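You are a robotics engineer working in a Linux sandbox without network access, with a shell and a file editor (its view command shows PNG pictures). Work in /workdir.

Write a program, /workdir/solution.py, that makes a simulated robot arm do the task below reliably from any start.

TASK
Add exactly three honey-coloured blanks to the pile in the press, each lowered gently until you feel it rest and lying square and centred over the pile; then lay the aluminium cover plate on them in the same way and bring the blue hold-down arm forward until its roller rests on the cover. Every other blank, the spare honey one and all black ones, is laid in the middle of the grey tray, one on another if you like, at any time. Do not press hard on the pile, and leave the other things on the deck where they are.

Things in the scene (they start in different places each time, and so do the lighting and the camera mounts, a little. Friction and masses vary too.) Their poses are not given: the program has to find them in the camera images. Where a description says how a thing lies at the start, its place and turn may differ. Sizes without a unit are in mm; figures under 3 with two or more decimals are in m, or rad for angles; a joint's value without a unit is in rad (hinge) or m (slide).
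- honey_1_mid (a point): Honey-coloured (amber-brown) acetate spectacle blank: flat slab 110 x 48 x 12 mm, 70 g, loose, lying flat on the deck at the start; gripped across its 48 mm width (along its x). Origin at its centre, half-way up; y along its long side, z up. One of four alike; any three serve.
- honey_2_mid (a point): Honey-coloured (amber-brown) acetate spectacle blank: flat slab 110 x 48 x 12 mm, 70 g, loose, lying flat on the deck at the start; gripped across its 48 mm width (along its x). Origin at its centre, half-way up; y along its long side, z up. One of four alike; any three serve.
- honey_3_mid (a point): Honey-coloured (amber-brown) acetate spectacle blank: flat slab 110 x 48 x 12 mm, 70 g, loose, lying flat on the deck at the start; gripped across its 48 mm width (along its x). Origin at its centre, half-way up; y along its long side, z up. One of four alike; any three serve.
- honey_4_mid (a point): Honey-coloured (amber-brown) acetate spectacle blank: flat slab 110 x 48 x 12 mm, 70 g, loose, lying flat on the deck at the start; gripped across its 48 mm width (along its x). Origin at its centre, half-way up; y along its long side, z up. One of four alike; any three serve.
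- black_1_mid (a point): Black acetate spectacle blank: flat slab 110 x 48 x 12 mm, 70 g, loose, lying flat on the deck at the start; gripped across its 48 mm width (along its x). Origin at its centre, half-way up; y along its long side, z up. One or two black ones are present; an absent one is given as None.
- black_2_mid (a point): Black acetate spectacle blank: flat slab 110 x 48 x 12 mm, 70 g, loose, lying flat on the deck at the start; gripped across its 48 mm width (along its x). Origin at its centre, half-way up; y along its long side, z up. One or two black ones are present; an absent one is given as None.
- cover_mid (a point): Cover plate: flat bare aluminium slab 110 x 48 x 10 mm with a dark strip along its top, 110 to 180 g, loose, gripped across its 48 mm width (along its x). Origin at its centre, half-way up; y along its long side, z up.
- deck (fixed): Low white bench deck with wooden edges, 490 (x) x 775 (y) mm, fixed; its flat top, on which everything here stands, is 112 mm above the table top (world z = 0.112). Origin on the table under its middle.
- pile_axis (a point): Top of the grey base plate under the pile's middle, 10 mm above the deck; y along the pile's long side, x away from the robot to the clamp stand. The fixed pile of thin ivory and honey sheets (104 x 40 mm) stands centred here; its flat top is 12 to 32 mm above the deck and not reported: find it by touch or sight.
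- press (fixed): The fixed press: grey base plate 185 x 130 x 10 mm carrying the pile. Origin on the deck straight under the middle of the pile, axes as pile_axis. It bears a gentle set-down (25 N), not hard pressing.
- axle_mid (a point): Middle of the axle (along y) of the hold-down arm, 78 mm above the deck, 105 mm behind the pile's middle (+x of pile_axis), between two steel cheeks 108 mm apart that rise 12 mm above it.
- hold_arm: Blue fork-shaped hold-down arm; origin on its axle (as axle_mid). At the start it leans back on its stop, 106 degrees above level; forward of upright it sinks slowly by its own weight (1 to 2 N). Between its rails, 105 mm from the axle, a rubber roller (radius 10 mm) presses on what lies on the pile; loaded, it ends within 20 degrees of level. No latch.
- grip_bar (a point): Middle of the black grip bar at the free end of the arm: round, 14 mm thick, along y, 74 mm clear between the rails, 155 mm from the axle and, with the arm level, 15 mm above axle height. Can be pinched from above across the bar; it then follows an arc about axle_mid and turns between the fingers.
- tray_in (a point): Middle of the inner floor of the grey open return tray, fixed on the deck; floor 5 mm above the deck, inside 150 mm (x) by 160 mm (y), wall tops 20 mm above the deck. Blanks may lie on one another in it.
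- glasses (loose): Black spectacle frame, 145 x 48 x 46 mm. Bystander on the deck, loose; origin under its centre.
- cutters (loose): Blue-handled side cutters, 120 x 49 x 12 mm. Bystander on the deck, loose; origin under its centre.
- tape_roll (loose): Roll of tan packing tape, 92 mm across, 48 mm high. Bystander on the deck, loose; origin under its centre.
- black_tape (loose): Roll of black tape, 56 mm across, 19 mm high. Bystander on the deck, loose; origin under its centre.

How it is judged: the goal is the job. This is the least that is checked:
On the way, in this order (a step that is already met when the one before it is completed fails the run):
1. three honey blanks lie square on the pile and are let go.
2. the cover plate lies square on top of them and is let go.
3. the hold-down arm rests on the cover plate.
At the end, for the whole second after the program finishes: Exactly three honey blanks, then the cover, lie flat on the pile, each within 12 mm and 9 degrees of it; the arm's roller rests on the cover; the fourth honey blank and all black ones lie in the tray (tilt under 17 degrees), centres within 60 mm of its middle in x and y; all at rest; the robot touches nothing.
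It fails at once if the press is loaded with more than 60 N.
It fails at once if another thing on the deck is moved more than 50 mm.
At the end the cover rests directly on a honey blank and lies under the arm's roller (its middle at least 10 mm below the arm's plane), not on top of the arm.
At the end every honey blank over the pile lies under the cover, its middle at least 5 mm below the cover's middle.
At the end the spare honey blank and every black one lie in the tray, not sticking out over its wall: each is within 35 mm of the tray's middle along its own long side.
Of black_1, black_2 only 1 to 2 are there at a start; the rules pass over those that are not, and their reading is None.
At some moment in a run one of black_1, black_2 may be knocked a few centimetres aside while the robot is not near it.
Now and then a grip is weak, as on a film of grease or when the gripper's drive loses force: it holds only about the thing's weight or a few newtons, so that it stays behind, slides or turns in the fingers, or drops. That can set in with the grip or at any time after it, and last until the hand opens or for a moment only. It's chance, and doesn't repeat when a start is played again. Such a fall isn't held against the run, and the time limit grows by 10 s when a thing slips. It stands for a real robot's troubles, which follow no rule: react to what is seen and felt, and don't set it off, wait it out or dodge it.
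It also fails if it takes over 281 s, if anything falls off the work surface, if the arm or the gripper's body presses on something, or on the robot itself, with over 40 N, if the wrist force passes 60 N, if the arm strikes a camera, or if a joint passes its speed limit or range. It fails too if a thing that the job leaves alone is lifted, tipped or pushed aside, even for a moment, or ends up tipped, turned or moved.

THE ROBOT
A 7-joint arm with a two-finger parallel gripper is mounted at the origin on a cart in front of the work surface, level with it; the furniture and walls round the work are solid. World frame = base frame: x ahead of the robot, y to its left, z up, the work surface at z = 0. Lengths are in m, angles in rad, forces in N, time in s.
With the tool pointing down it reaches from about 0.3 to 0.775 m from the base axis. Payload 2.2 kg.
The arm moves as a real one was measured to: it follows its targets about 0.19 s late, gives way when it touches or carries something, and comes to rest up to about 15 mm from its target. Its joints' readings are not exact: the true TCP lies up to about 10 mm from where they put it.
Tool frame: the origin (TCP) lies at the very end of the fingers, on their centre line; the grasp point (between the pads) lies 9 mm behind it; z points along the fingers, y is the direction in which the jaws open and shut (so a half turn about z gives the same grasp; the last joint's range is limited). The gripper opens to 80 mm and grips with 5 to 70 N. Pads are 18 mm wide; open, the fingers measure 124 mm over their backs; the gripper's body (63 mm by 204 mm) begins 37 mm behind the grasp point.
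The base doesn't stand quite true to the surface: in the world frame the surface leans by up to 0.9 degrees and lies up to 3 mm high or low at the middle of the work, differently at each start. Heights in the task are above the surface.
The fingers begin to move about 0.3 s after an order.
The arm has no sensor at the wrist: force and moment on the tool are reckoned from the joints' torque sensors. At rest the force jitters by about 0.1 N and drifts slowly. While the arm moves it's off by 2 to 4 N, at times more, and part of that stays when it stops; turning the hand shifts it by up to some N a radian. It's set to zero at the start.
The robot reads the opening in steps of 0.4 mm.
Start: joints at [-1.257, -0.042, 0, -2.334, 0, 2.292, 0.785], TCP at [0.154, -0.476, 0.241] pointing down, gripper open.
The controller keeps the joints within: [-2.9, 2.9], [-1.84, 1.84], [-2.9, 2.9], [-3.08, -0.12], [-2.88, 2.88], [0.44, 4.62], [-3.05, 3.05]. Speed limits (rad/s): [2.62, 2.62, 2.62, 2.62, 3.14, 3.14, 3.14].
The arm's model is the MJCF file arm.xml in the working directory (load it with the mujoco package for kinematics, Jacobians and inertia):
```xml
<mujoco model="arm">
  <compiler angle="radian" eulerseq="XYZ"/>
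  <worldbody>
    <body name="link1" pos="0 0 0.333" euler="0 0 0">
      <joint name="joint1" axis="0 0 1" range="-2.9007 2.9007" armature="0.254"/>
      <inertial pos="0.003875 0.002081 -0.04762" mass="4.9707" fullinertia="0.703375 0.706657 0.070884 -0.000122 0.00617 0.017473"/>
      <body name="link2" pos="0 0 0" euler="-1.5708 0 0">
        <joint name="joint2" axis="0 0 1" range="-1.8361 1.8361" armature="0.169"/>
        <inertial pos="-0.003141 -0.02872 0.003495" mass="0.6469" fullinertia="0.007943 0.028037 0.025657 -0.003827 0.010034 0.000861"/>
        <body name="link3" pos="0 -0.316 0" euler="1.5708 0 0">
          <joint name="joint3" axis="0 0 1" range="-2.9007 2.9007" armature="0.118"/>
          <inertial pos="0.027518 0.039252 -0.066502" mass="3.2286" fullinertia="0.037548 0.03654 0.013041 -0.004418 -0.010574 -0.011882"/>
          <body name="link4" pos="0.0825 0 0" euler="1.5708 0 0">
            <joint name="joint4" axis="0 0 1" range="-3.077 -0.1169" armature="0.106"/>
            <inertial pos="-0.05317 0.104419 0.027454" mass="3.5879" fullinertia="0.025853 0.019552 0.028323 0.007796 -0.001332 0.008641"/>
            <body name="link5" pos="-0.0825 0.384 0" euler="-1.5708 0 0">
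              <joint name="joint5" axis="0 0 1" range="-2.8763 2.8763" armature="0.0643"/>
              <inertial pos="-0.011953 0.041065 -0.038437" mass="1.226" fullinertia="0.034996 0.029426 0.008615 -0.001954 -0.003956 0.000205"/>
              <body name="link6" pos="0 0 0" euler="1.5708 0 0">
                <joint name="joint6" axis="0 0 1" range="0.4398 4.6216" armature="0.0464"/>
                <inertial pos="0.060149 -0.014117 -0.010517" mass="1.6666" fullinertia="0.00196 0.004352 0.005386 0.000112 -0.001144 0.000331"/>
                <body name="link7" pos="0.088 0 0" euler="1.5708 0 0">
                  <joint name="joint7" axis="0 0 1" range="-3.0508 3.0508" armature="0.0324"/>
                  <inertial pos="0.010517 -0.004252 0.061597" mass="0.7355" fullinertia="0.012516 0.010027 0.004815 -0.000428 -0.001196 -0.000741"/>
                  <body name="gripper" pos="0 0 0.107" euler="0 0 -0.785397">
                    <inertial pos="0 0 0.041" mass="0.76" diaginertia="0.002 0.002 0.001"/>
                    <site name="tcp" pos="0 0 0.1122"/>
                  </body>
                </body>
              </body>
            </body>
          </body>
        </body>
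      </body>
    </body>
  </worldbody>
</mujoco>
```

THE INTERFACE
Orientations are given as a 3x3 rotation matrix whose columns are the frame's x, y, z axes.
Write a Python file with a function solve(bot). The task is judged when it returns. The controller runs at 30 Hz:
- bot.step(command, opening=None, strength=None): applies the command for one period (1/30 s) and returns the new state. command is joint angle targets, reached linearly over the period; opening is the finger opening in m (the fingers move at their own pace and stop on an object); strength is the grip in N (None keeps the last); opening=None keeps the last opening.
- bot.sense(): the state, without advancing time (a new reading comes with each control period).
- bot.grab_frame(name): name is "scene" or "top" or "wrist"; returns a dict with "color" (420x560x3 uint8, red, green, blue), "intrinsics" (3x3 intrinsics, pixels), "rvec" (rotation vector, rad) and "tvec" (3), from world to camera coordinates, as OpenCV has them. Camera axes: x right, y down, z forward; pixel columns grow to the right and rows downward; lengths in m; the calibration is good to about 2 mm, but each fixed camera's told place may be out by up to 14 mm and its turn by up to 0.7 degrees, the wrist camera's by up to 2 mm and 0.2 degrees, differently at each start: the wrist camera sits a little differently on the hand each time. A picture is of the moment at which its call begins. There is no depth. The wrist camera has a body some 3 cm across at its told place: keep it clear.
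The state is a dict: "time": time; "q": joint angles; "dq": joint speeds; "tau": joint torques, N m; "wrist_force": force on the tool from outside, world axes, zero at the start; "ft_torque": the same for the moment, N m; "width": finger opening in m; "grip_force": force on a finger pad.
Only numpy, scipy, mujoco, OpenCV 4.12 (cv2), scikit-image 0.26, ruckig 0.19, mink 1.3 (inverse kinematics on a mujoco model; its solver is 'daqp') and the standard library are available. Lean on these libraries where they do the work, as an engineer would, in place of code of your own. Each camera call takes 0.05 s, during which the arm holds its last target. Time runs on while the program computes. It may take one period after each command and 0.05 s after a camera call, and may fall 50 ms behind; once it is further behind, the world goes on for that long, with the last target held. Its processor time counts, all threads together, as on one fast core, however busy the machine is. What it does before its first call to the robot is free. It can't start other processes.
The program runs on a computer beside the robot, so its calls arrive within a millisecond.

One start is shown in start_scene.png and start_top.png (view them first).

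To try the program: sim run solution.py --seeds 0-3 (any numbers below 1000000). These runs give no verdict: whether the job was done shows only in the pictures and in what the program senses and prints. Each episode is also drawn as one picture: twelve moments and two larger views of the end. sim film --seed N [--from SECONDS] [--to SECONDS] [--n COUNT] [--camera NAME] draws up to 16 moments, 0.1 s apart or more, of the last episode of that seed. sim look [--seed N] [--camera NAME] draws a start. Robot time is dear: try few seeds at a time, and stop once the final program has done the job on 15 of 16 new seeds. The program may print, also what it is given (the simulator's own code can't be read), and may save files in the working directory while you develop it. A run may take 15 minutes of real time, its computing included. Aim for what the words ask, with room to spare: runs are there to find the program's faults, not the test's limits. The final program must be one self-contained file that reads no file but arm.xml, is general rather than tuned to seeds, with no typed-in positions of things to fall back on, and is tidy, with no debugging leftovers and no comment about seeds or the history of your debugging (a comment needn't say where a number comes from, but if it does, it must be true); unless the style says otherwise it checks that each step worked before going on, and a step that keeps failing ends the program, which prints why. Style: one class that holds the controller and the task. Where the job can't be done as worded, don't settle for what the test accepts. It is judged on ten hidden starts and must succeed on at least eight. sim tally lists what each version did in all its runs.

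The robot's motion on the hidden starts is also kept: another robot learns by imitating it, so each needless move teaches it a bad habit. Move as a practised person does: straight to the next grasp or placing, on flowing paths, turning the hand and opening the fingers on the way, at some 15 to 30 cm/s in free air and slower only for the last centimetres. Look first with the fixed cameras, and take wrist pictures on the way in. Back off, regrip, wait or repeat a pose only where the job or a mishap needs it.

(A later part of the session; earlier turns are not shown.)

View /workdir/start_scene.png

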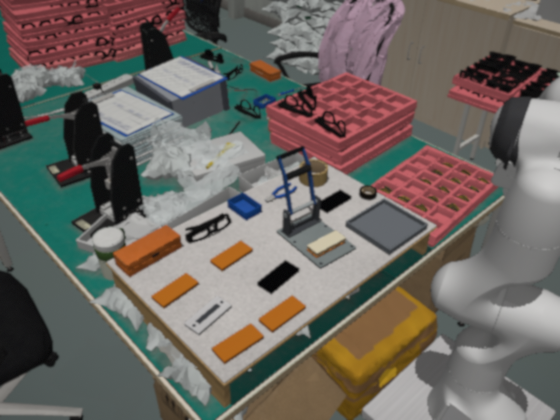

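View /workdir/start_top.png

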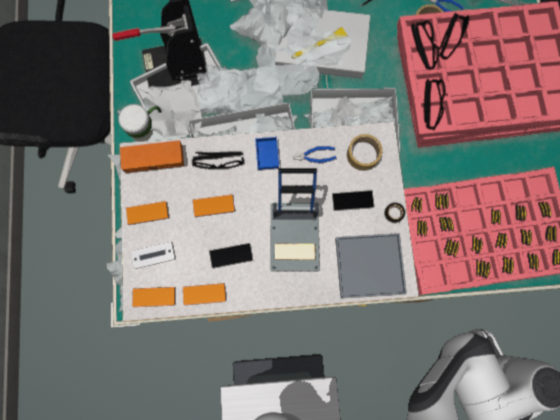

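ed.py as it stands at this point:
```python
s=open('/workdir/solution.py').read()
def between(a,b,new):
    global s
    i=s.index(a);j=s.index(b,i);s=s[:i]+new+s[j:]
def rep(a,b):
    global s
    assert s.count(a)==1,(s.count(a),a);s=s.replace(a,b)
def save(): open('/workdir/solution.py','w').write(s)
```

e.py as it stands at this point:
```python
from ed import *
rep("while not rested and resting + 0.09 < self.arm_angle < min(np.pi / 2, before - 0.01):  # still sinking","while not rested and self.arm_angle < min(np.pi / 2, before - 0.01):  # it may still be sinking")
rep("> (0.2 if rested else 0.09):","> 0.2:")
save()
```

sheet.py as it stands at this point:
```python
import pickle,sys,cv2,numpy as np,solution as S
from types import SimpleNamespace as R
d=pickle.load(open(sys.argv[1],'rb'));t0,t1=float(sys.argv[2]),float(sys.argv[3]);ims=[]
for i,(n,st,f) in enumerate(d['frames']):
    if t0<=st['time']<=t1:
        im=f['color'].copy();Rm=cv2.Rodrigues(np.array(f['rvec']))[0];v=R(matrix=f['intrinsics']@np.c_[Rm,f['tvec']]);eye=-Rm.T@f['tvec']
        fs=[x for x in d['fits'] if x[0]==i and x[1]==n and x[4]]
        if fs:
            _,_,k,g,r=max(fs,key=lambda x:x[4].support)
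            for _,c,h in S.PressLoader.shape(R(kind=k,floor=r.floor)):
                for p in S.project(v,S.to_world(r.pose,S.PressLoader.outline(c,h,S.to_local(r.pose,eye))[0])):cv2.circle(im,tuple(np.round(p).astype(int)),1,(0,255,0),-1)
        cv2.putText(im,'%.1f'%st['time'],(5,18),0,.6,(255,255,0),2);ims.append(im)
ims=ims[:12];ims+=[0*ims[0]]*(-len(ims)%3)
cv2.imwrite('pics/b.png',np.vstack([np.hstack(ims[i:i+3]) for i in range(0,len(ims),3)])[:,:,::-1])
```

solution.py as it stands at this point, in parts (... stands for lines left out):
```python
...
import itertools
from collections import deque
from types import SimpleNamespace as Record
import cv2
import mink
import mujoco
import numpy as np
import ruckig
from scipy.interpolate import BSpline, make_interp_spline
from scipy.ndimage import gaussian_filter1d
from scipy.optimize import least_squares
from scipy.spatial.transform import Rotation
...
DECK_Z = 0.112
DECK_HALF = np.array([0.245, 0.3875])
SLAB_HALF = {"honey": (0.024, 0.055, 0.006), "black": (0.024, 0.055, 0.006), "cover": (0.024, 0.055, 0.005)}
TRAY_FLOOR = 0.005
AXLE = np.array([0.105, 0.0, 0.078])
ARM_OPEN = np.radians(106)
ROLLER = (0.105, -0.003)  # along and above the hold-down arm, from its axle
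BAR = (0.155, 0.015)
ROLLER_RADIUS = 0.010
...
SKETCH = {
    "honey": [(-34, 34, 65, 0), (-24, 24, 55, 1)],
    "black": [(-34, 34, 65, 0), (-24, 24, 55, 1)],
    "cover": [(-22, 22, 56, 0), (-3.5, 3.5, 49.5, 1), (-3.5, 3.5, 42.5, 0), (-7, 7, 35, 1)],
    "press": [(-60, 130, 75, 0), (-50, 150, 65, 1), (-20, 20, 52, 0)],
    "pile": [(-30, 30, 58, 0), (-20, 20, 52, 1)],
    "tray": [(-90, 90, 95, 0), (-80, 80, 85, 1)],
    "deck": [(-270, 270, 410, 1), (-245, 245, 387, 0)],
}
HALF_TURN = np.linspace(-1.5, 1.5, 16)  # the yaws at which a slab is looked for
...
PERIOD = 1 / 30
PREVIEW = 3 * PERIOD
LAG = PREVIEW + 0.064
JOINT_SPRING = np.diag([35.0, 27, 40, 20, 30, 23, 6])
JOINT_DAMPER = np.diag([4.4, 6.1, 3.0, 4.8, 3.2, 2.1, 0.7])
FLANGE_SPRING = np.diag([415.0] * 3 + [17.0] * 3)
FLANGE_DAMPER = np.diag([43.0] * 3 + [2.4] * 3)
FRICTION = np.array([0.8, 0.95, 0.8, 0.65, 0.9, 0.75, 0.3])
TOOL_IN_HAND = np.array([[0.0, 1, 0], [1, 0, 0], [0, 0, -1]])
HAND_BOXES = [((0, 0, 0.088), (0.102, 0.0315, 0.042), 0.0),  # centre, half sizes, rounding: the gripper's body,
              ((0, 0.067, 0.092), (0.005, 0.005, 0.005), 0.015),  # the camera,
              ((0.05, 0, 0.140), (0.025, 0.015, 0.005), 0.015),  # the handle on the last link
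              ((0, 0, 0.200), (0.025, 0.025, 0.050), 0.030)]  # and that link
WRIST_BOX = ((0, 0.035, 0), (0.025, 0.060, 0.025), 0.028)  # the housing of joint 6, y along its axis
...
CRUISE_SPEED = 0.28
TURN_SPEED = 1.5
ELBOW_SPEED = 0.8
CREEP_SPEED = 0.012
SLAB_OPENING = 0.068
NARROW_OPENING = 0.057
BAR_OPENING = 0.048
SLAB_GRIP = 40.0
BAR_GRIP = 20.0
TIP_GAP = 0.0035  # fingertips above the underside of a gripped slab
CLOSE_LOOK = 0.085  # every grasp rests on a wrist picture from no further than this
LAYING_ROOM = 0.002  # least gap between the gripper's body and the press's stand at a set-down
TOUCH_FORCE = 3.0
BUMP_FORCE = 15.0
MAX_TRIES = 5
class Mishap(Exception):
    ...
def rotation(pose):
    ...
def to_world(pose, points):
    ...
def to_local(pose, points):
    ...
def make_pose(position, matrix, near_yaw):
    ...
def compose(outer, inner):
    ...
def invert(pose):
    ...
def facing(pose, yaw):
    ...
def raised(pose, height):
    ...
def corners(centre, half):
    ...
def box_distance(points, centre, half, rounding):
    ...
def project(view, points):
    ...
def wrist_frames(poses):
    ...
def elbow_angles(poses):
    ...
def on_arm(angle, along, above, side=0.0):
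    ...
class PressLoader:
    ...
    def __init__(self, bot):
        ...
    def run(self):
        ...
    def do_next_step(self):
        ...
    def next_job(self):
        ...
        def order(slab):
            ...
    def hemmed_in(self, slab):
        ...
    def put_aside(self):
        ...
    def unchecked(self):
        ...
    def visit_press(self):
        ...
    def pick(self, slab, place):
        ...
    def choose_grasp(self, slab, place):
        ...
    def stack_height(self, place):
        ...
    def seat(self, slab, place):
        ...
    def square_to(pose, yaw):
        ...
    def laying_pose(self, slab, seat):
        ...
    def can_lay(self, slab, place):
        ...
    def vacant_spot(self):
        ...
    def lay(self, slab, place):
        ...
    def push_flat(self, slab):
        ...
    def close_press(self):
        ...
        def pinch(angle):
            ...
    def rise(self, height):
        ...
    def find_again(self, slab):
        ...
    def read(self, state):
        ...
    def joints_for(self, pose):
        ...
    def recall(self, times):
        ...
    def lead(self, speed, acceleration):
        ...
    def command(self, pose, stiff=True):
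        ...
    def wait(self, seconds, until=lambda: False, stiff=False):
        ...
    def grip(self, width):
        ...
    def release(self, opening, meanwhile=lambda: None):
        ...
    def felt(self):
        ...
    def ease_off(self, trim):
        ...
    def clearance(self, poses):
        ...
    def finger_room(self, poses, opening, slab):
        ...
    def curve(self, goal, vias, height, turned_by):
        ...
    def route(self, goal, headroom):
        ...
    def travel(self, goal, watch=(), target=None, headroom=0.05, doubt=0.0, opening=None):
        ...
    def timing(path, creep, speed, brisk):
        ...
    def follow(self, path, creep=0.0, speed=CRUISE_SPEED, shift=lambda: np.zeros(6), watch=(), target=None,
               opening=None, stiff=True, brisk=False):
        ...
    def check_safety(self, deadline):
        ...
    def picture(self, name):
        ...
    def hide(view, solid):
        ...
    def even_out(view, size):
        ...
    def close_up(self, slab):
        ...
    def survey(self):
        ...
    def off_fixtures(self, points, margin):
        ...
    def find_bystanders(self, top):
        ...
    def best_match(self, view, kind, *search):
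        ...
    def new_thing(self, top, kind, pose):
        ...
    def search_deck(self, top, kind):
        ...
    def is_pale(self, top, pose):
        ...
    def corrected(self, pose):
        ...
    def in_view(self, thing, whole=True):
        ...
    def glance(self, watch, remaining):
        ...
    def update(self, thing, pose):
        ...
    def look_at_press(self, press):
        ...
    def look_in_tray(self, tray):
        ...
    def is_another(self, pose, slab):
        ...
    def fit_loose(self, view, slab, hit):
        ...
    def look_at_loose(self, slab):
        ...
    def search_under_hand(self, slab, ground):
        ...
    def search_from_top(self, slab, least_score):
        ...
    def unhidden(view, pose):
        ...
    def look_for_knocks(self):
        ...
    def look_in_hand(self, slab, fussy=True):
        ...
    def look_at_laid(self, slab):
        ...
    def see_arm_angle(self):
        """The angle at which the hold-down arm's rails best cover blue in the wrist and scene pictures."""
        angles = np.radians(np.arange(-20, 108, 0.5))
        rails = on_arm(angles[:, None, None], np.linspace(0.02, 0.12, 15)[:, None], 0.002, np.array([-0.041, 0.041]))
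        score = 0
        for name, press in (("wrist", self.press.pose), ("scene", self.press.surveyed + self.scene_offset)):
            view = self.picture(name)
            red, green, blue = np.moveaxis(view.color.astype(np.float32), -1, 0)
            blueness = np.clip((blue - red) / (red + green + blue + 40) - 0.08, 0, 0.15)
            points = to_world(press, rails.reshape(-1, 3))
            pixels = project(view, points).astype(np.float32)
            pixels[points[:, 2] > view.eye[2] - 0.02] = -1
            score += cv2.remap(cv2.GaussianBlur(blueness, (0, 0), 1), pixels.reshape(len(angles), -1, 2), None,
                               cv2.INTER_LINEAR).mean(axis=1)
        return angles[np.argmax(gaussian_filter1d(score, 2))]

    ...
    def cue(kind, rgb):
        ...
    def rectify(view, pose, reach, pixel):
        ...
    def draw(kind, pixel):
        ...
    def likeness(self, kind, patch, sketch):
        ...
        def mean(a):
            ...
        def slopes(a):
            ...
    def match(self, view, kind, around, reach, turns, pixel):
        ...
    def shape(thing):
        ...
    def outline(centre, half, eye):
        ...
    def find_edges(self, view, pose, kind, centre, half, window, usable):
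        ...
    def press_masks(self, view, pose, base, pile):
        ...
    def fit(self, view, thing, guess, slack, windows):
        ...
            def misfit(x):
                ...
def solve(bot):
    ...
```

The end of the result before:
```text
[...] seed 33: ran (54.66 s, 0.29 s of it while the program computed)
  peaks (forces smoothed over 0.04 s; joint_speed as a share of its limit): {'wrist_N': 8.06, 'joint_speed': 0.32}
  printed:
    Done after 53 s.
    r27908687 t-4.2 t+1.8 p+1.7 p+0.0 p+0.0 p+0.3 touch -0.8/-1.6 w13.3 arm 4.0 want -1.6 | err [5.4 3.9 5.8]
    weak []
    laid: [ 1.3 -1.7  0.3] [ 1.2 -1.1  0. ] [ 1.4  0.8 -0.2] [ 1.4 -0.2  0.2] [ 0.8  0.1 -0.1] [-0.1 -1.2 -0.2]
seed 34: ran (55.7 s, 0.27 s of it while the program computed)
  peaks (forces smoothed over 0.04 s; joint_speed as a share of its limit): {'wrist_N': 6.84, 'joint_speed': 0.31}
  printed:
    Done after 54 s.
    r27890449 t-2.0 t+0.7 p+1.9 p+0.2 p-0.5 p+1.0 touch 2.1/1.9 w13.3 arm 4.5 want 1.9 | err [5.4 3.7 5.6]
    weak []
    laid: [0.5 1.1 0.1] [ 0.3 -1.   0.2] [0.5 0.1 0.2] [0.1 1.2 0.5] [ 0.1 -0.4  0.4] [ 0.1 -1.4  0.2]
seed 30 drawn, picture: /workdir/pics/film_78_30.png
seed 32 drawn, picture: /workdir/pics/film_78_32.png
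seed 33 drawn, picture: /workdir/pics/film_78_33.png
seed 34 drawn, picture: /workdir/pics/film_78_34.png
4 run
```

```bash
cd /workdir && cat > b6.py <<'EOF'
import pickle,glob,numpy as np,cv2,solution as S
from types import SimpleNamespace as R
from scipy.ndimage import gaussian_filter1d
np.set_printoptions(precision=1,suppress=True,linewidth=200)
class Bot:
    def sense(s):return s.st
    def grab_frame(s,n):return s.f[n]
C=[]
for p in sorted(glob.glob('data/r2*.pkl'))[-12:]:
    d=pickle.load(open(p,'rb'));F=d['frames'];b=Bot();b.st=F[0][1];b.f={n:f for n,_,f in F[:3]};L=S.PressLoader(b);L.survey()
    log=d['log'];W=np.array([x[4]['width'] for x in log]);I=np.nonzero((W<.015)&(W>.011))[0]
    if not len(I):continue
    pin=log[I[0]][1];yaw=np.mean([x[4].pose[3] for x in d['fits'] if x[1]=='wrist' and x[2]=='press' and x[4]])
    pr=np.r_[0,0,0,yaw,0,0];pr[:3]=pin[:3]-S.to_world(pr,S.on_arm(S.ARM_OPEN-.025,*S.BAR)-[0,0,.008])
    j=I[np.argmin([log[i][3][2] for i in I])];q=S.to_local(pr,log[j][3][:3])+[0,0,.008]-S.AXLE;true=np.degrees(np.arctan2(q[2],-q[0]))-5.53
    if true>20:continue
    b.st=F[-1][1];b.f={n:f for n,_,f in F[-3:]};L.read(b.st)
    C.append((true,[(L.picture('wrist'),pr),(L.picture('scene'),L.press.surveyed+L.scene_offset)]))
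angles=np.radians(np.arange(-20,108,.5))
for above,y in((.002,.041),(.002,.043),(0,.043),(.005,.041),(.005,.043),(.005,.045),(.008,.043)):
  out=[]
  for true,vs in C:
    rails=S.on_arm(angles[:,None,None],np.linspace(.02,.12,15)[:,None],above,np.array([-y,y]));sc=[]
    for view,press in vs:
        red,green,blue=np.moveaxis(view.color.astype(np.float32),-1,0);bl=np.clip((blue-red)/(red+green+blue+40)-.08,0,.15)
        pts=S.to_world(press,rails.reshape(-1,3));px=S.project(view,pts).astype(np.float32);px[pts[:,2]>view.eye[2]-.02]=-1
        sc.append(cv2.remap(cv2.GaussianBlur(bl,(0,0),1),px.reshape(len(angles),-1,2),None,cv2.INTER_LINEAR).mean(axis=1))
    out.append([np.degrees(angles[np.argmax(gaussian_filter1d(s,2))])-true for s in(sc[0],sc[1],sc[0]+sc[1])])
  print(above,y,*np.array(out).T,sep='\n   ')
EOF
python b6.py
```

```text
0.002
   0.041
   [-5.2  2.2 11.   1.9 11.2  9.1  8.8]
   [3.3 2.2 4.  3.4 3.7 3.6 3.3]
   [2.3 2.2 4.5 2.4 6.2 4.6 4.8]
0.002
   0.043
   [-3.7  1.7  9.5  0.4 21.7  9.6 13.3]
   [4.8 3.2 4.  3.4 3.2 3.6 3.8]
   [1.8 2.7 5.  0.9 3.7 6.1 4.3]
0
   0.043
   [-2.2  3.2 11.   1.9 24.7 10.6 15.8]
   [5.8 4.7 5.5 4.4 4.7 5.1 4.8]
   [3.3 4.2 6.5 2.9 5.2 7.1 5.3]
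0.005
   0.041
   [-7.7  0.2  8.   0.4  9.7  7.1  6.8]
   [ 1.3 -0.3  2.   1.4  1.7  1.6  1.3]
   [-0.2  0.2  2.5  0.9  3.7  2.1  2.8]
0.005
   0.043
   [-5.7 -0.3  7.  -1.1 23.7  7.1 10.3]
   [2.8 1.2 2.  1.4 1.2 1.6 1.3]
   [-1.2  0.7  3.  -0.1  1.7  4.1  1.8]
0.005
   0.045
   [-3.2 -0.3  8.5 -1.1  4.7 24.6  1.3]
   [4.3 2.7 2.5 0.9 1.2 2.1 2.3]
   [ 3.8  1.2  3.5 -0.6  1.7  2.1  2.3]
0.008
   0.043
   [-6.7 -2.3  5.5 -2.6 18.7  5.1  6.8]
   [ 0.8 -0.8  0.  -1.1 -0.8 -0.4 -0.7]
   [-3.7 -1.8  1.  -2.1 -0.3  2.1 -0.2]
```

```bash
cd /workdir && cat > e.py <<'EOF'
from ed import *
rep("15)[:, None], 0.002, np.array([-0.041, 0.041]))","15)[:, None], 0.007, np.array([-0.042, 0.042]))")
rep("""        for name, press in (("wrist", self.press.pose), ("scene", self.press.surveyed + self.scene_offset)):
""","""        for name, press, weight in (("wrist", self.press.pose, 1), ("scene", self.press.surveyed + self.scene_offset, 3)):
""")
rep("""            blueness = np.clip((blue""","""            blueness = weight * np.clip((blue""")
rep("""        for name, press, weight in (("wrist", self.press.pose, 1), ("scene", self.press.surveyed + self.scene_offset, 3)):
""","""        for name, weight, press in (("wrist", 1, self.press.pose),
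                                    ("scene", 3, self.press.surveyed + self.scene_offset)):
""")
save()
EOF
python e.py; cat mkfault.py; sed -n '/def find_edges/,/def press_masks/p' solution.py
```

```text
import subprocess;subprocess.run(['python','mkdev.py'])
s=open('dev.py').read()
s=s.replace("def solve(bot):\n    b=Rec(bot);d=Dev(b)",'''class Faulty(Dev):
    """drops: (number of the lay, distance to the seat at which the fingers are told to open)"""
    n=0;until=-1;armed=None
    def lay(s,slab,place):
        s.n+=1;s.armed=s.plan.get(s.n);s.goal=s.seat(slab,place);super().lay(slab,place)
    def command(s,pose,stiff=True):
        if s.armed and s.held and np.linalg.norm(s.hand[:3]-s.goal[:3])<s.armed:
            s.armed=None;s.until=s.now+.12;print('%.1f INJECT'%s.now,s.held.kind)
        o=s.opening
        if s.now<s.until:s.opening=.056
        super().command(pose,stiff);s.opening=o
def solve(bot):
    b=Rec(bot);d=Faulty(b);d.plan=PLANS[int(abs(bot.sense()['tau'][0])*1e4)%len(PLANS)];print(d.plan)''')
import sys
open('fault.py','w').write(s+'\nPLANS='+sys.argv[1]+'\n')
    def find_edges(self, view, pose, kind, centre, half, window, usable):
        """For the unhidden points of a box's outline, the edge in the picture within `window` pixels of each."""
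        points, tangents = self.outline(centre, half, to_local(pose, view.eye))
        at = project(view, to_world(pose, points))
        along = project(view, to_world(pose, points + 0.001 * tangents)) - at
        normals = along[:, ::-1] * [1, -1] / np.linalg.norm(along, axis=1, keepdims=True)
        normals *= np.sign(np.sum(normals * (at - project(view, to_world(pose, [centre]))), axis=1, keepdims=True))
        margin = 18 if view.name == "wrist" else 3
        offsets = np.arange(-window - margin, window + margin + 1)
        lines = (at[:, None] + offsets[:, None] * normals[:, None]).astype(np.float32)
        free = cv2.remap(usable, lines, None, cv2.INTER_NEAREST)
        rgb = cv2.remap(view.color, lines, None, cv2.INTER_LINEAR, borderMode=cv2.BORDER_REPLICATE).astype(np.float32)
        shade = self.cue(kind, rgb)
        drop = (np.roll(shade, 1, 1) - np.roll(shade, -1, 1)) * np.roll(free, 3, 1) * np.roll(free, -3, 1)
        peak = np.argmax(drop * (1 - 0.4 * (offsets / window) ** 2) * (abs(offsets) <= window), axis=1)
        rows = np.arange(len(at))

        # Motion draws an edge out into a ramp of light; the edge lies at the ramp's middle.
        slope = gaussian_filter1d(rgb ** 2.2, 0.7, axis=1, order=1)
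        slope = np.sum(slope * slope[rows, peak, None], axis=2)
        steep = slope > 0.35 * slope[rows, peak, None]
        runs = np.cumsum(~steep, axis=1)
        apart = abs(offsets - offsets[peak, None])
        ramp = (steep & (runs == runs[rows, peak, None]) | (apart < 2)) & (apart < margin)
        weights = ramp * (np.maximum(slope, 0) + 1e-6)
        edges = at + normals * (weights @ offsets / weights.sum(axis=1))[:, None]
        found = np.sum(drop * ramp, axis=1) > 0.2
        lifts = (kind == "pile") & (points[:, 2] > centre[2])
        return [a[free[:, abs(offsets) <= 3].all(axis=1)] for a in (points, lifts, normals, edges, found)]

    def press_masks(self, view, pose, base, pile):
```

```bash
cd /workdir && cat > e.py <<'EOF'
from ed import *
rep("np.argmax(drop * (1 - 0.4 * (offsets / window) ** 2) * (abs(offsets) <= window), axis=1)","np.argmax(np.where(abs(offsets) <= window, drop * (1 - 0.4 * (offsets / window) ** 2), -9), axis=1)")
rep("""else 3
""","""else 3  # pixels of blur to allow for
""")
save()
s=open('mkfault.py').read()
s=s.replace("s.goal=s.seat(slab,place);super().lay(slab,place)","""s.goal=s.seat(slab,place)
        nb=sum(x.kind=='black' for x in s.slabs)
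        if s.plan.get('k') and slab.kind=='black' and place is s.tray and len(place.stack)==nb-1:
            place.offset=(.032 if nb==2 else .044,.01);place.opening=.054;super().lay(slab,place);place.offset=(0,0);place.opening=.068
            slab.pose=slab.seat=s.goal;slab.checked=True;s.plan['k']=0;print('SKEW',nb)
        else:super().lay(slab,place)""")
open('mkfault.py','w').write(s)
EOF
python e.py; python mkfault.py "[{'k':1,5:.05}]"; sim run fault.py --seeds 14,35
```

```text
seed 14: ran (75.28 s, 0.6 s of it while the program computed)
  peaks (forces smoothed over 0.04 s; joint_speed as a share of its limit): {'wrist_N': 7.06, 'joint_speed': 0.32}
  printed:
    {'k': 1, 5: 0.05}
    SKEW 2
    22.6 s: the honey slab slipped out of the fingers.
    30.9 s: the honey slab does not lie square in the tray.
    33.8 INJECT honey
    34.8 s: the honey slab slipped out of the fingers just above its seat.
    Done after 74 s.
    r28100485 t+1.5 t-0.1 t-0.5 t+0.0? p+2.0 p+0.4 p+0.0 p+0.5 touch 0.9/1.9 w13.3 arm -0.5 want 1.9 | err [5.4 4.3 5.5]
    weak [(21.9, 2.8)]
    laid: [ 1.9 -0.   0.2] [ 1.3 -2.   0.5] [ 1.4 -0.8  0.1] [1.2 0.4 0.3] [ 1.1 -0.2  0. ] [ 0.  0. -0.] [ 0.6  3.3 -1.7]
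seed 35: ran (29.42 s, 0.77 s of it while the program computed)
  peaks (forces smoothed over 0.04 s; joint_speed as a share of its limit): {'wrist_N': 18.05, 'joint_speed': 0.45}
  printed:
    {'k': 1, 5: 0.05}
    SKEW 1
    17.6 s: the honey slab does not lie square in the tray.
    19.6 s: a finger met something beside the honey slab.
    22.4 s: a finger met something beside the honey slab.
    25.1 s: a finger met something beside the honey slab.
    28.0 s: a finger met something beside the honey slab.
    Giving up after 28 s: 5 tries in a row failed, the last because a finger met something beside the honey slab.
    r28021613 t+0.0 t+0.3 | err [3.3 3.5 4.8]
    weak []
    laid: [-0.  0.  0.]
seed 14 drawn, picture: /workdir/pics/film_80_14.png
seed 35 drawn, picture: /workdir/pics/film_80_35.png
2 run
```

View /workdir/pics/film_80_35.png

```bash
cd /workdir && cut -c1-170 data/r28021613.txt | sed -n 8,60p; echo; cut -c1-170 data/r28100485.txt | sed -n 15,70p; python sheet.py data/r28100485.pkl 14 36
```

View /workdir/pics/film_80_14.png

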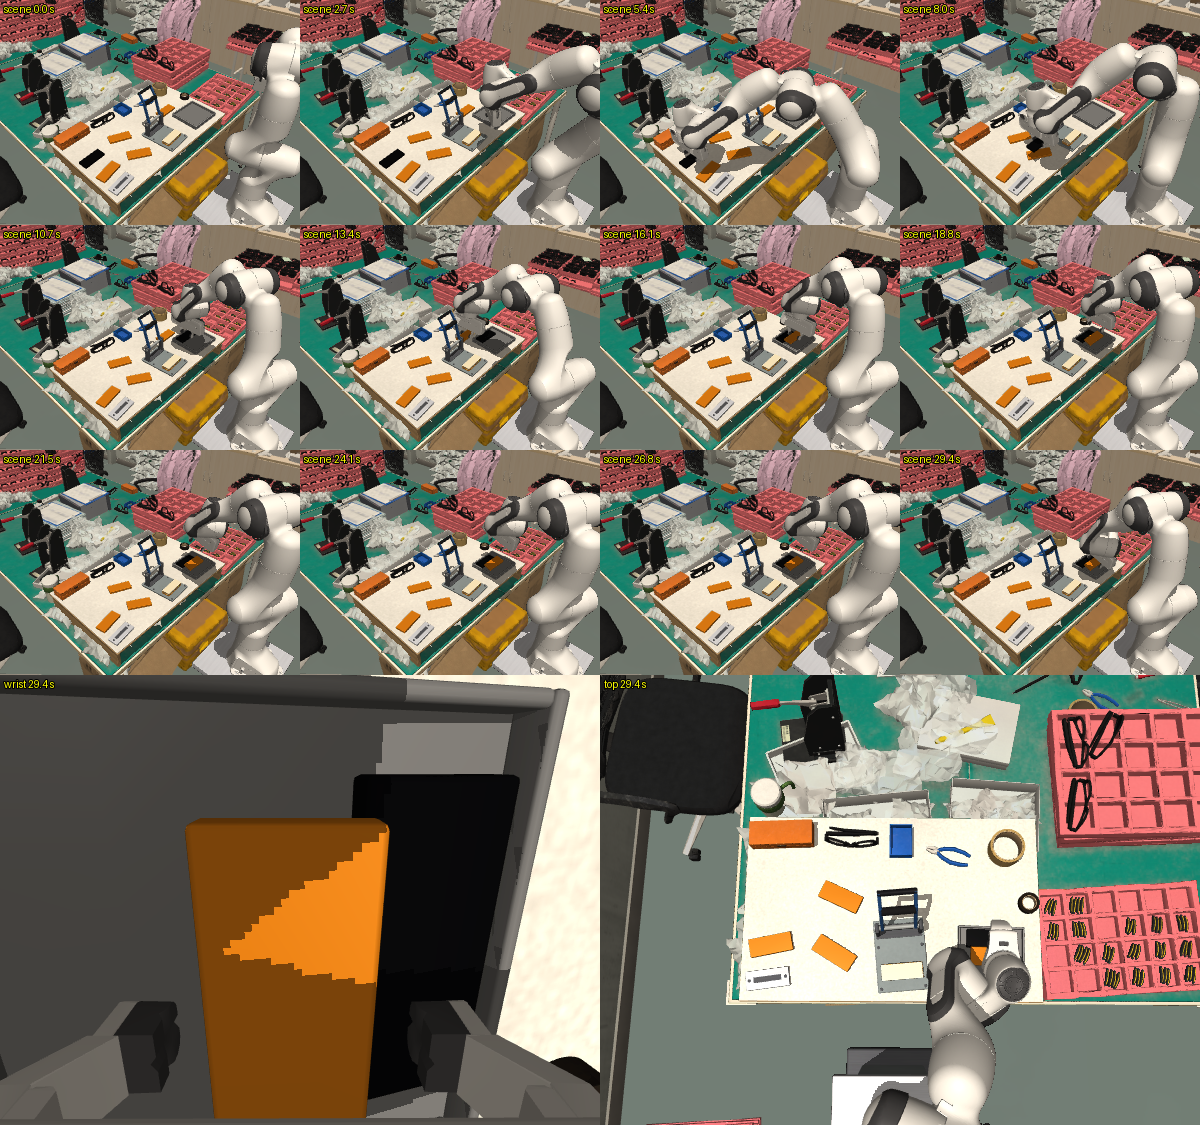

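```text
9.5   inhand black (array([ 0.5,  1.3,  2. ,  0.1, -0. , -0.3]), '1.00') [-0.  -0.   1.3 -0.   0.  -0. ]
10.3   touch [-2.   1.2  4.8]
10.7 LAID black tray True early 0.0
10.7 PICK honey [ 597.9 -186.5  118.1    1.5    0.     0. ] side 0.03 [ 0.   0.  -0.8  0.   0.  14.3] 0.068
11.6   see honey (array([ 592. , -188. ,  116.7,    1.8,    0. ,    0. ]), array([-5.9, -1.5, -1.4,  0.3]), '0.96 22.0')
11.9   see honey (array([ 591.7, -188.4,  118.8,    1.7,    0. ,    0. ]), array([-0.3, -0.5,  2.1, -0.1]), '0.98 22.0')
12.6   err at grip [ 0.2 -0.3  2.6  0.  -0.1 -0. ]
13.3   gripped 47.6 [ 0.  -0.3  1.5  0.  -0.  -0. ]
14.4   inhand honey (array([  0.5,   1. ,  -2.1,   0.1,   0. , -14.7]), '0.96') [ -0.   -0.2  -1.8  -0.    0.  -14.3]
16.1   touch [-1.3 -0.6  3.3]
16.4 LAID honey tray True early 0.3
16.4 PICK honey [471.7 139.8 120.8 -31.2   0.    0. ] side -0.54 [ 0.   0.  -2.5  0.   0.   0. ] 0.068
17.2   laid honey (array([ -0.7,  -0.9, -10.4,  -0.4,   0. ,   0. ]), '0.86')
17.6 PICK honey [ 457.2 -263.6  123.4   -1.8    0.     0. ] side -0.03 [ 0.   0.  -2.5  0.   0.   0. ] 0.068
18.4   see honey (array([ 457.9, -265. ,  126. ,   -1.9,    0. ,    0. ]), array([ 0.7, -1.4,  2.5, -0.1]), '0.80 22.0')
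18.4   see honey (array([ 458.4, -265.8,  125.1,   -1.4,  -15.9,   -2.4]), array([ 1.1, -2.1,  1.7,  0.4]), '1.00 22.0')
18.8   see honey (array([ 457.9, -264.2,  124.1,   -1.9,    0. ,    0. ]), array([-0.5,  1.6, -1. , -0.4]), '0.89 22.0')
18.8   see honey (array([ 457.8, -264. ,  126. ,   -1.1,  -16.7,   -2.9]), array([-0.6,  1.7,  0.9,  0.4]), '1.00 22.0')
19.6   touch [-5.2  0.9  8. ]
21.0   see honey (array([ 458.1, -263.7,  126.4,   -1.8,    0. ,    0. ]), array([ 0.3,  0.3,  0.5, -0.7]), '0.88 22.0')
21.0   see honey (array([ 458.8, -263.7,  126.5,   -1.4,  -15.3,   -2.2]), array([ 1. ,  0.3,  0.6, -0.3]), '0.96 22.0')
21.0 PICK honey [ 458.8 -263.7  126.5   -1.4  -15.3   -2.2] side -0.02 [ 0.   0.  -2.5  0.   0.   0. ] 0.068
21.2   see honey (array([ 458.2, -263.7,  126.3,   -1.8,    0. ,    0. ]), array([-0.6,  0. , -0.2, -0.4]), '0.88 22.0')
21.2   see honey (array([ 458.8, -263.7,  126.5,   -1.4,  -15.5,   -2.3]), array([-0., -0., -0.,  0.]), '0.96 22.0')
21.8   see honey (array([ 458.3, -263.3,  126.9,   -1.8,    0. ,    0. ]), array([-0.4,  0.4,  0.4, -0.4]), '0.88 22.0')
21.8   see honey (array([ 458.8, -263.2,  127.8,   -1.5,  -15.5,   -1.4]), array([ 0.1,  0.5,  1.3, -0.2]), '0.98 22.0')
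22.4   touch [-5.2  2.5 14.2]
23.8   see honey (array([ 458. , -263.9,  125.7,   -1.8,    0. ,    0. ]), array([-0.8, -0.7, -2. , -0.3]), '0.89 22.0')
23.8   see honey (array([ 458.6, -263.9,  126.2,   -1.5,  -14.3,   -2.2]), array([-0.3, -0.7, -1.6, -0. ]), '1.00 22.0')
23.8 PICK honey [ 458.6 -263.9  126.2   -1.5  -14.3   -2.2] side -0.03 [ 0.   0.  -2.5  0.   0.   0. ] 0.068
24.0   see honey (array([ 458. , -263.9,  126. ,   -1.8,    0. ,    0. ]), array([-0.6, -0. , -0.2, -0.3]), '0.88 22.0')
24.0   see honey (array([ 458.6, -263.9,  126.3,   -1.6,  -13.6,   -2.1]), array([ 0.1,  0. ,  0.1, -0. ]), '1.00 22.0')
24.5   see honey (array([ 458.2, -263.4,  126.4,   -1.8,    0. ,    0. ]), array([-0.4,  0.5,  0.1, -0.2]), '0.88 22.0')
24.5   see honey (array([ 458.7, -263.5,  127.1,   -1.4,  -15.4,   -1.9]), array([0. , 0.4, 0.8, 0.2]), '1.00 22.0')
25.1   touch [-6.9  3.4 12.8]
26.5   see honey (array([ 458. , -263.9,  125.9,   -1.9,    0. ,    0. ]), array([-0.6, -0.5, -1.2, -0.5]), '0.86 22.0')
26.5   see honey (array([ 458.6, -263.9,  126.2,   -1.5,  -13.6,   -2.3]), array([-0. , -0.4, -0.9, -0.1]), '0.98 22.0')
26.5 PICK honey [ 458.6 -263.9  126.2   -1.5  -13.6   -2.3] side -0.03 [ 0.   0.  -2.5  0.   0.   0. ] 0.068
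26.7   see honey (array([ 458.1, -263.9,  125.9,   -1.9,    0. ,    0. ]), array([-0.6, -0.1, -0.3, -0.4]), '0.89 22.0')
26.7   see honey (array([ 458.6, -263.8,  126.4,   -1.6,  -12.9,   -2.1]), array([ 0. ,  0. ,  0.2, -0. ]), '1.00 22.0')
27.3   see honey (array([ 458.3, -263.6,  125.9,   -1.8,    0. ,    0. ]), array([-0.4,  0.3, -0.6, -0.3]), '0.89 22.0')
27.3   see honey (array([ 458.6, -263.3,  126.8,   -1.3,  -16. ,   -2.4]), array([-0. ,  0.5,  0.4,  0.2]), '1.00 22.0')
28.0   touch [-6.5  2.9 11. ]

12.7   see black (array([473. ,  78.2, 118.9,  -5. ,   0. ,   0. ]), array([-2.6,  0.3, -0.1, -0.4]), '1.00 22.0')
13.6   err at grip [ 0.1  0.7  1.7 -0.1 -0.1  0. ]
14.3   gripped 47.6 [-0.1  0.7  0.6 -0.1 -0.1  0. ]
16.0   inhand black (array([ 0.5,  0.1,  1.5,  0. ,  0. , -0.5]), '0.96') [-0.  -0.7  0.8  0.   0.  -0. ]
17.9   touch [-1.5  0.2  3.1]
18.2 LAID black tray True early -0.1
18.2 PICK honey [ 677.1 -192.9  118.8   21.8    0.     0. ] side 0.38 [ 0.   0.   1.   0.   0.  28.6] 0.068
19.5   see honey (array([ 674.8, -196.7,  118. ,   22. ,    0. ,    0. ]), array([-2.2, -3.8, -0.8,  0.2]), '1.00 22.0')
20.4   see honey (array([ 673.5, -197.9,  122.5,   21. ,    0. ,    0. ]), array([-1.4, -1.2,  4.5, -1. ]), '0.98 22.0')
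21.1   err at grip [-0.2  0.1  1.3  0.   0.1 -0.1]
21.8   gripped 47.2 [-0.1  0.1  1.1 -0.   0.1 -0.1]
23.7   see honey (array([ 672.7, -199.1,  122.2,   21. ,    0. ,    0. ]), array([-1. , -1.3, -7.1, -0.1]), '0.93 22.0')
23.7   see honey (array([ 672.6, -198.8,  121.5,   21. ,   -1.1,   -3.1]), array([-1.1, -1. , -7.7, -0. ]), '0.95 22.0')
23.7 PICK honey [ 672.7 -199.1  122.2   21.     0.     0. ] side 0.37 [ 0.   0.   1.   0.   0.  28.6] 0.068
23.9   see honey (array([ 672.7, -199.1,  122.1,   21. ,    0. ,    0. ]), array([ 0.,  0., -0., -0.]), '0.93 22.0')
23.9   see honey (array([ 672.8, -199.1,  122.4,   20.9,   -0.5,    0.8]), array([ 0.1, -0.1,  0.2, -0.1]), '0.96 22.0')
24.7   see honey (array([ 673.6, -198. ,  122.6,   20.9,    0. ,    0. ]), array([ 0.9,  1.1,  0.5, -0. ]), '0.93 22.0')
24.7   see honey (array([ 673.6, -197.9,  122.7,   20.9,    0.4,   -0.8]), array([ 0.9,  1.1,  0.6, -0. ]), '0.93 22.0')
25.4   err at grip [-0.2 -0.7  1.2 -0.1 -0.  -0. ]
26.0   gripped 47.2 [-0.3 -0.5  0.4 -0.1  0.   0. ]
27.7   inhand honey (array([  0.5,   0.1,  -3.5,  -0. ,  -0. , -30.4]), '1.00') [  0.   -0.5  -2.3   0.    0.  -28.6]
29.4   touch [-1.3  0.1  3.4]
29.7 LAID honey tray True early -0.5
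29.7 PICK honey [599.6 110.1 120.4  -7.8   0.    0. ] side -0.14 [ 0.   0.  -2.5  0.   0.   0. ] 0.068
30.5   laid honey (array([ 0.2,  0.3, -9.1, -1.4,  0. ,  0. ]), '0.82')
30.9 PICK honey [ 450.2 -271.9  139.8    3.9    0.     0. ] side 0.07 [ 0.   0.  -2.5  0.   0.   0. ] 0.068
31.0   see press (array([452.3, -93.7, 109. ,   4. ,   0. ,   0. ]), array([-4.1, -1.9, -4.8,  0.1]), '0.98 25.2')
31.2   see press (array([452.4, -93.7, 109. ,   4. ,   0. ,   0. ]), array([-2.7, -1.2, -4.5,  0.1]), '0.99 25.3')
31.8   see honey (array([ 450.3, -276.4,  130.5,    3.9,    0. ,    0. ]), array([ 0.1, -4.4, -9.3, -0. ]), '0.73 22.0')
31.8   see honey (array([ 450.9, -274.6,  140.6,    5.2,  -20. ,   -2.9]), array([ 0.7, -2.7,  0.8,  1.3]), '0.77 22.0')
32.0   see honey (array([ 451.4, -272.4,  138.9,    3.9,    0. ,    0. ]), array([1.1, 4. , 8.4, 0. ]), '0.71 22.0')
32.0   see honey (array([ 451.6, -272.2,  139.4,    4. ,   -2.3,   -1.9]), array([1.3, 4.1, 8.9, 0.2]), '0.75 22.0')
33.0   touch [-1.8  1.3  6.4]
33.0   err at grip [ 0.3 -0.9  0.   0.  -0.  -0.2]
33.7   gripped 46.8 [ 0.8 -1.1  0.5 -0.  -0.2 -0.3]
34.2   inhand honey (array([ 1.7,  3.2, -6.3, -0.2, -0. , -1.1]), '0.87') [-0.   0.9 -2.3 -0.   0.   0.2]
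35.6 LAID honey tray False early 0.0
35.6 PICK honey [599.7 110.1 120.4  -7.8   0.    0. ] side -0.14 [ 0.   0.  -2.5  0.   0.   0. ] 0.068
36.0   laid honey (array([ 0.6,  3.3, -7.9, -1.7,  0. ,  0. ]), '0.84')
37.0   see press (array([454.8, -92.6, 112.3,   4. ,   0. ,   0. ]), array([ 0.4,  0.3, -1.1, -0. ]), '0.94 19.9')
37.2   see press (array([455.4, -92.9, 112.1,   4. ,   0. ,   0. ]), array([ 0.9, -0.2, -1.3,  0. ]), '1.00 21.0')
37.9   see honey (array([600.7, 108.8, 119.8,  -8.3,   0. ,   0. ]), array([ 1. , -1.3, -0.6, -0.5]), '0.96 22.0')
38.2   see honey (array([600.8, 108.8, 121.2,  -8.5,   0. ,   0. ]), array([ 0.1, -0. ,  1.4, -0.2]), '0.95 22.0')
39.1   err at grip [ 0.5  0.7  1.8 -0.  -0.1  0.1]
39.7   gripped 47.6 [ 0.2  0.5  0.4 -0.1  0.   0. ]
41.4   inhand honey (array([ 0.5,  0.3,  0.9, -0.1, -0. , -0.5]), '0.96') [-0.  -0.8  0.7  0.   0.  -0.1]
43.1   touch [-1.9 -0.2  3.3]
43.5 LAID honey press True early 2.0
43.5 PICK honey [398.1 169.  118.2   3.8   0.    0. ] side 0.07 [ 0.   0.  -2.5  0.   0.   0. ] 0.068
44.2   laid honey (array([ 1.9, -0. ,  0.4,  0.2,  0. ,  0. ]), '0.79')
44.2   laid honey (array([-10. ,   0.2,   1.4,  -0.1,   0. ,   0. ]), '0.21')
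44.2   laid honey (array([ 1.9, -0. ,  0.6,  0.2,  0. ,  0. ]), '0.86')
45.1   see honey (array([397.3, 170.5, 117.5,   3.3,   0. ,   0. ]), array([-0.8,  1.5, -0.7, -0.5]), '1.00 22.0')
46.0   err at grip [-0.3  0.5  1.  -0.3 -0.1  0.1]
46.6   gripped 47.6 [-0.3  0.5  0.9 -0.2 -0.1  0.1]
48.1   inhand honey (array([ 0.5,  0.4,  1.2,  0.3,  0. , -0.4]), '1.00') [ 0.  -0.5  1.5  0.   0.  -0.1]
```

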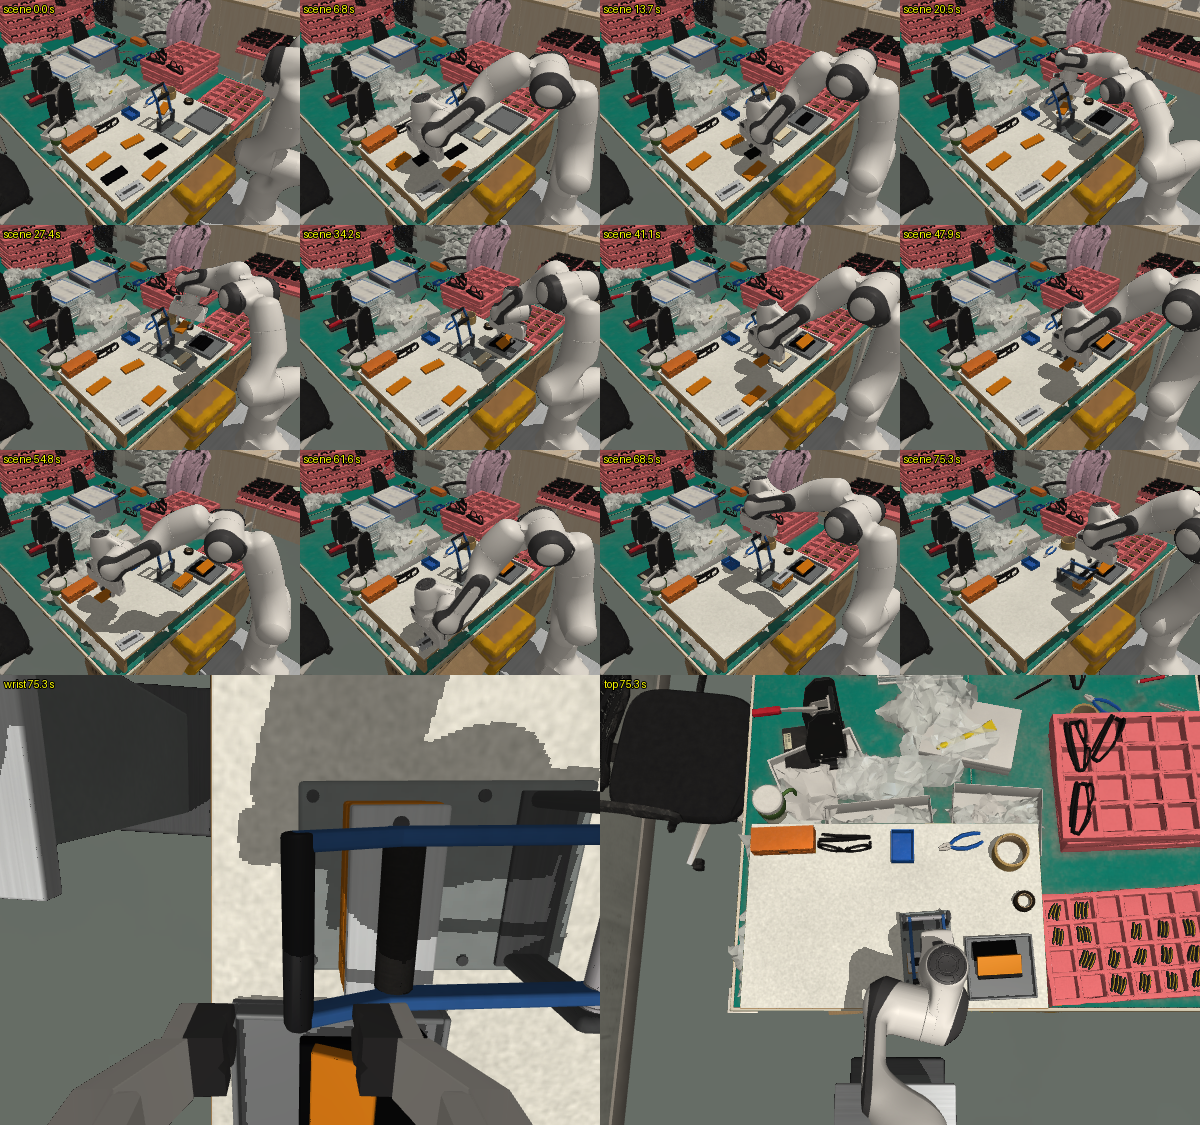

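```bash
cd /workdir && python sheet.py data/r28021613.pkl 12.5 15 && cp pics/b.png pics/c.png && python sheet.py data/r28100485.pkl 25.5 29 && python -c "
import cv2,numpy as np
cv2.imwrite('pics/b.png',np.vstack([cv2.imread('pics/c.png'),cv2.imread('pics/b.png')]))"
```

View /workdir/pics/b.png

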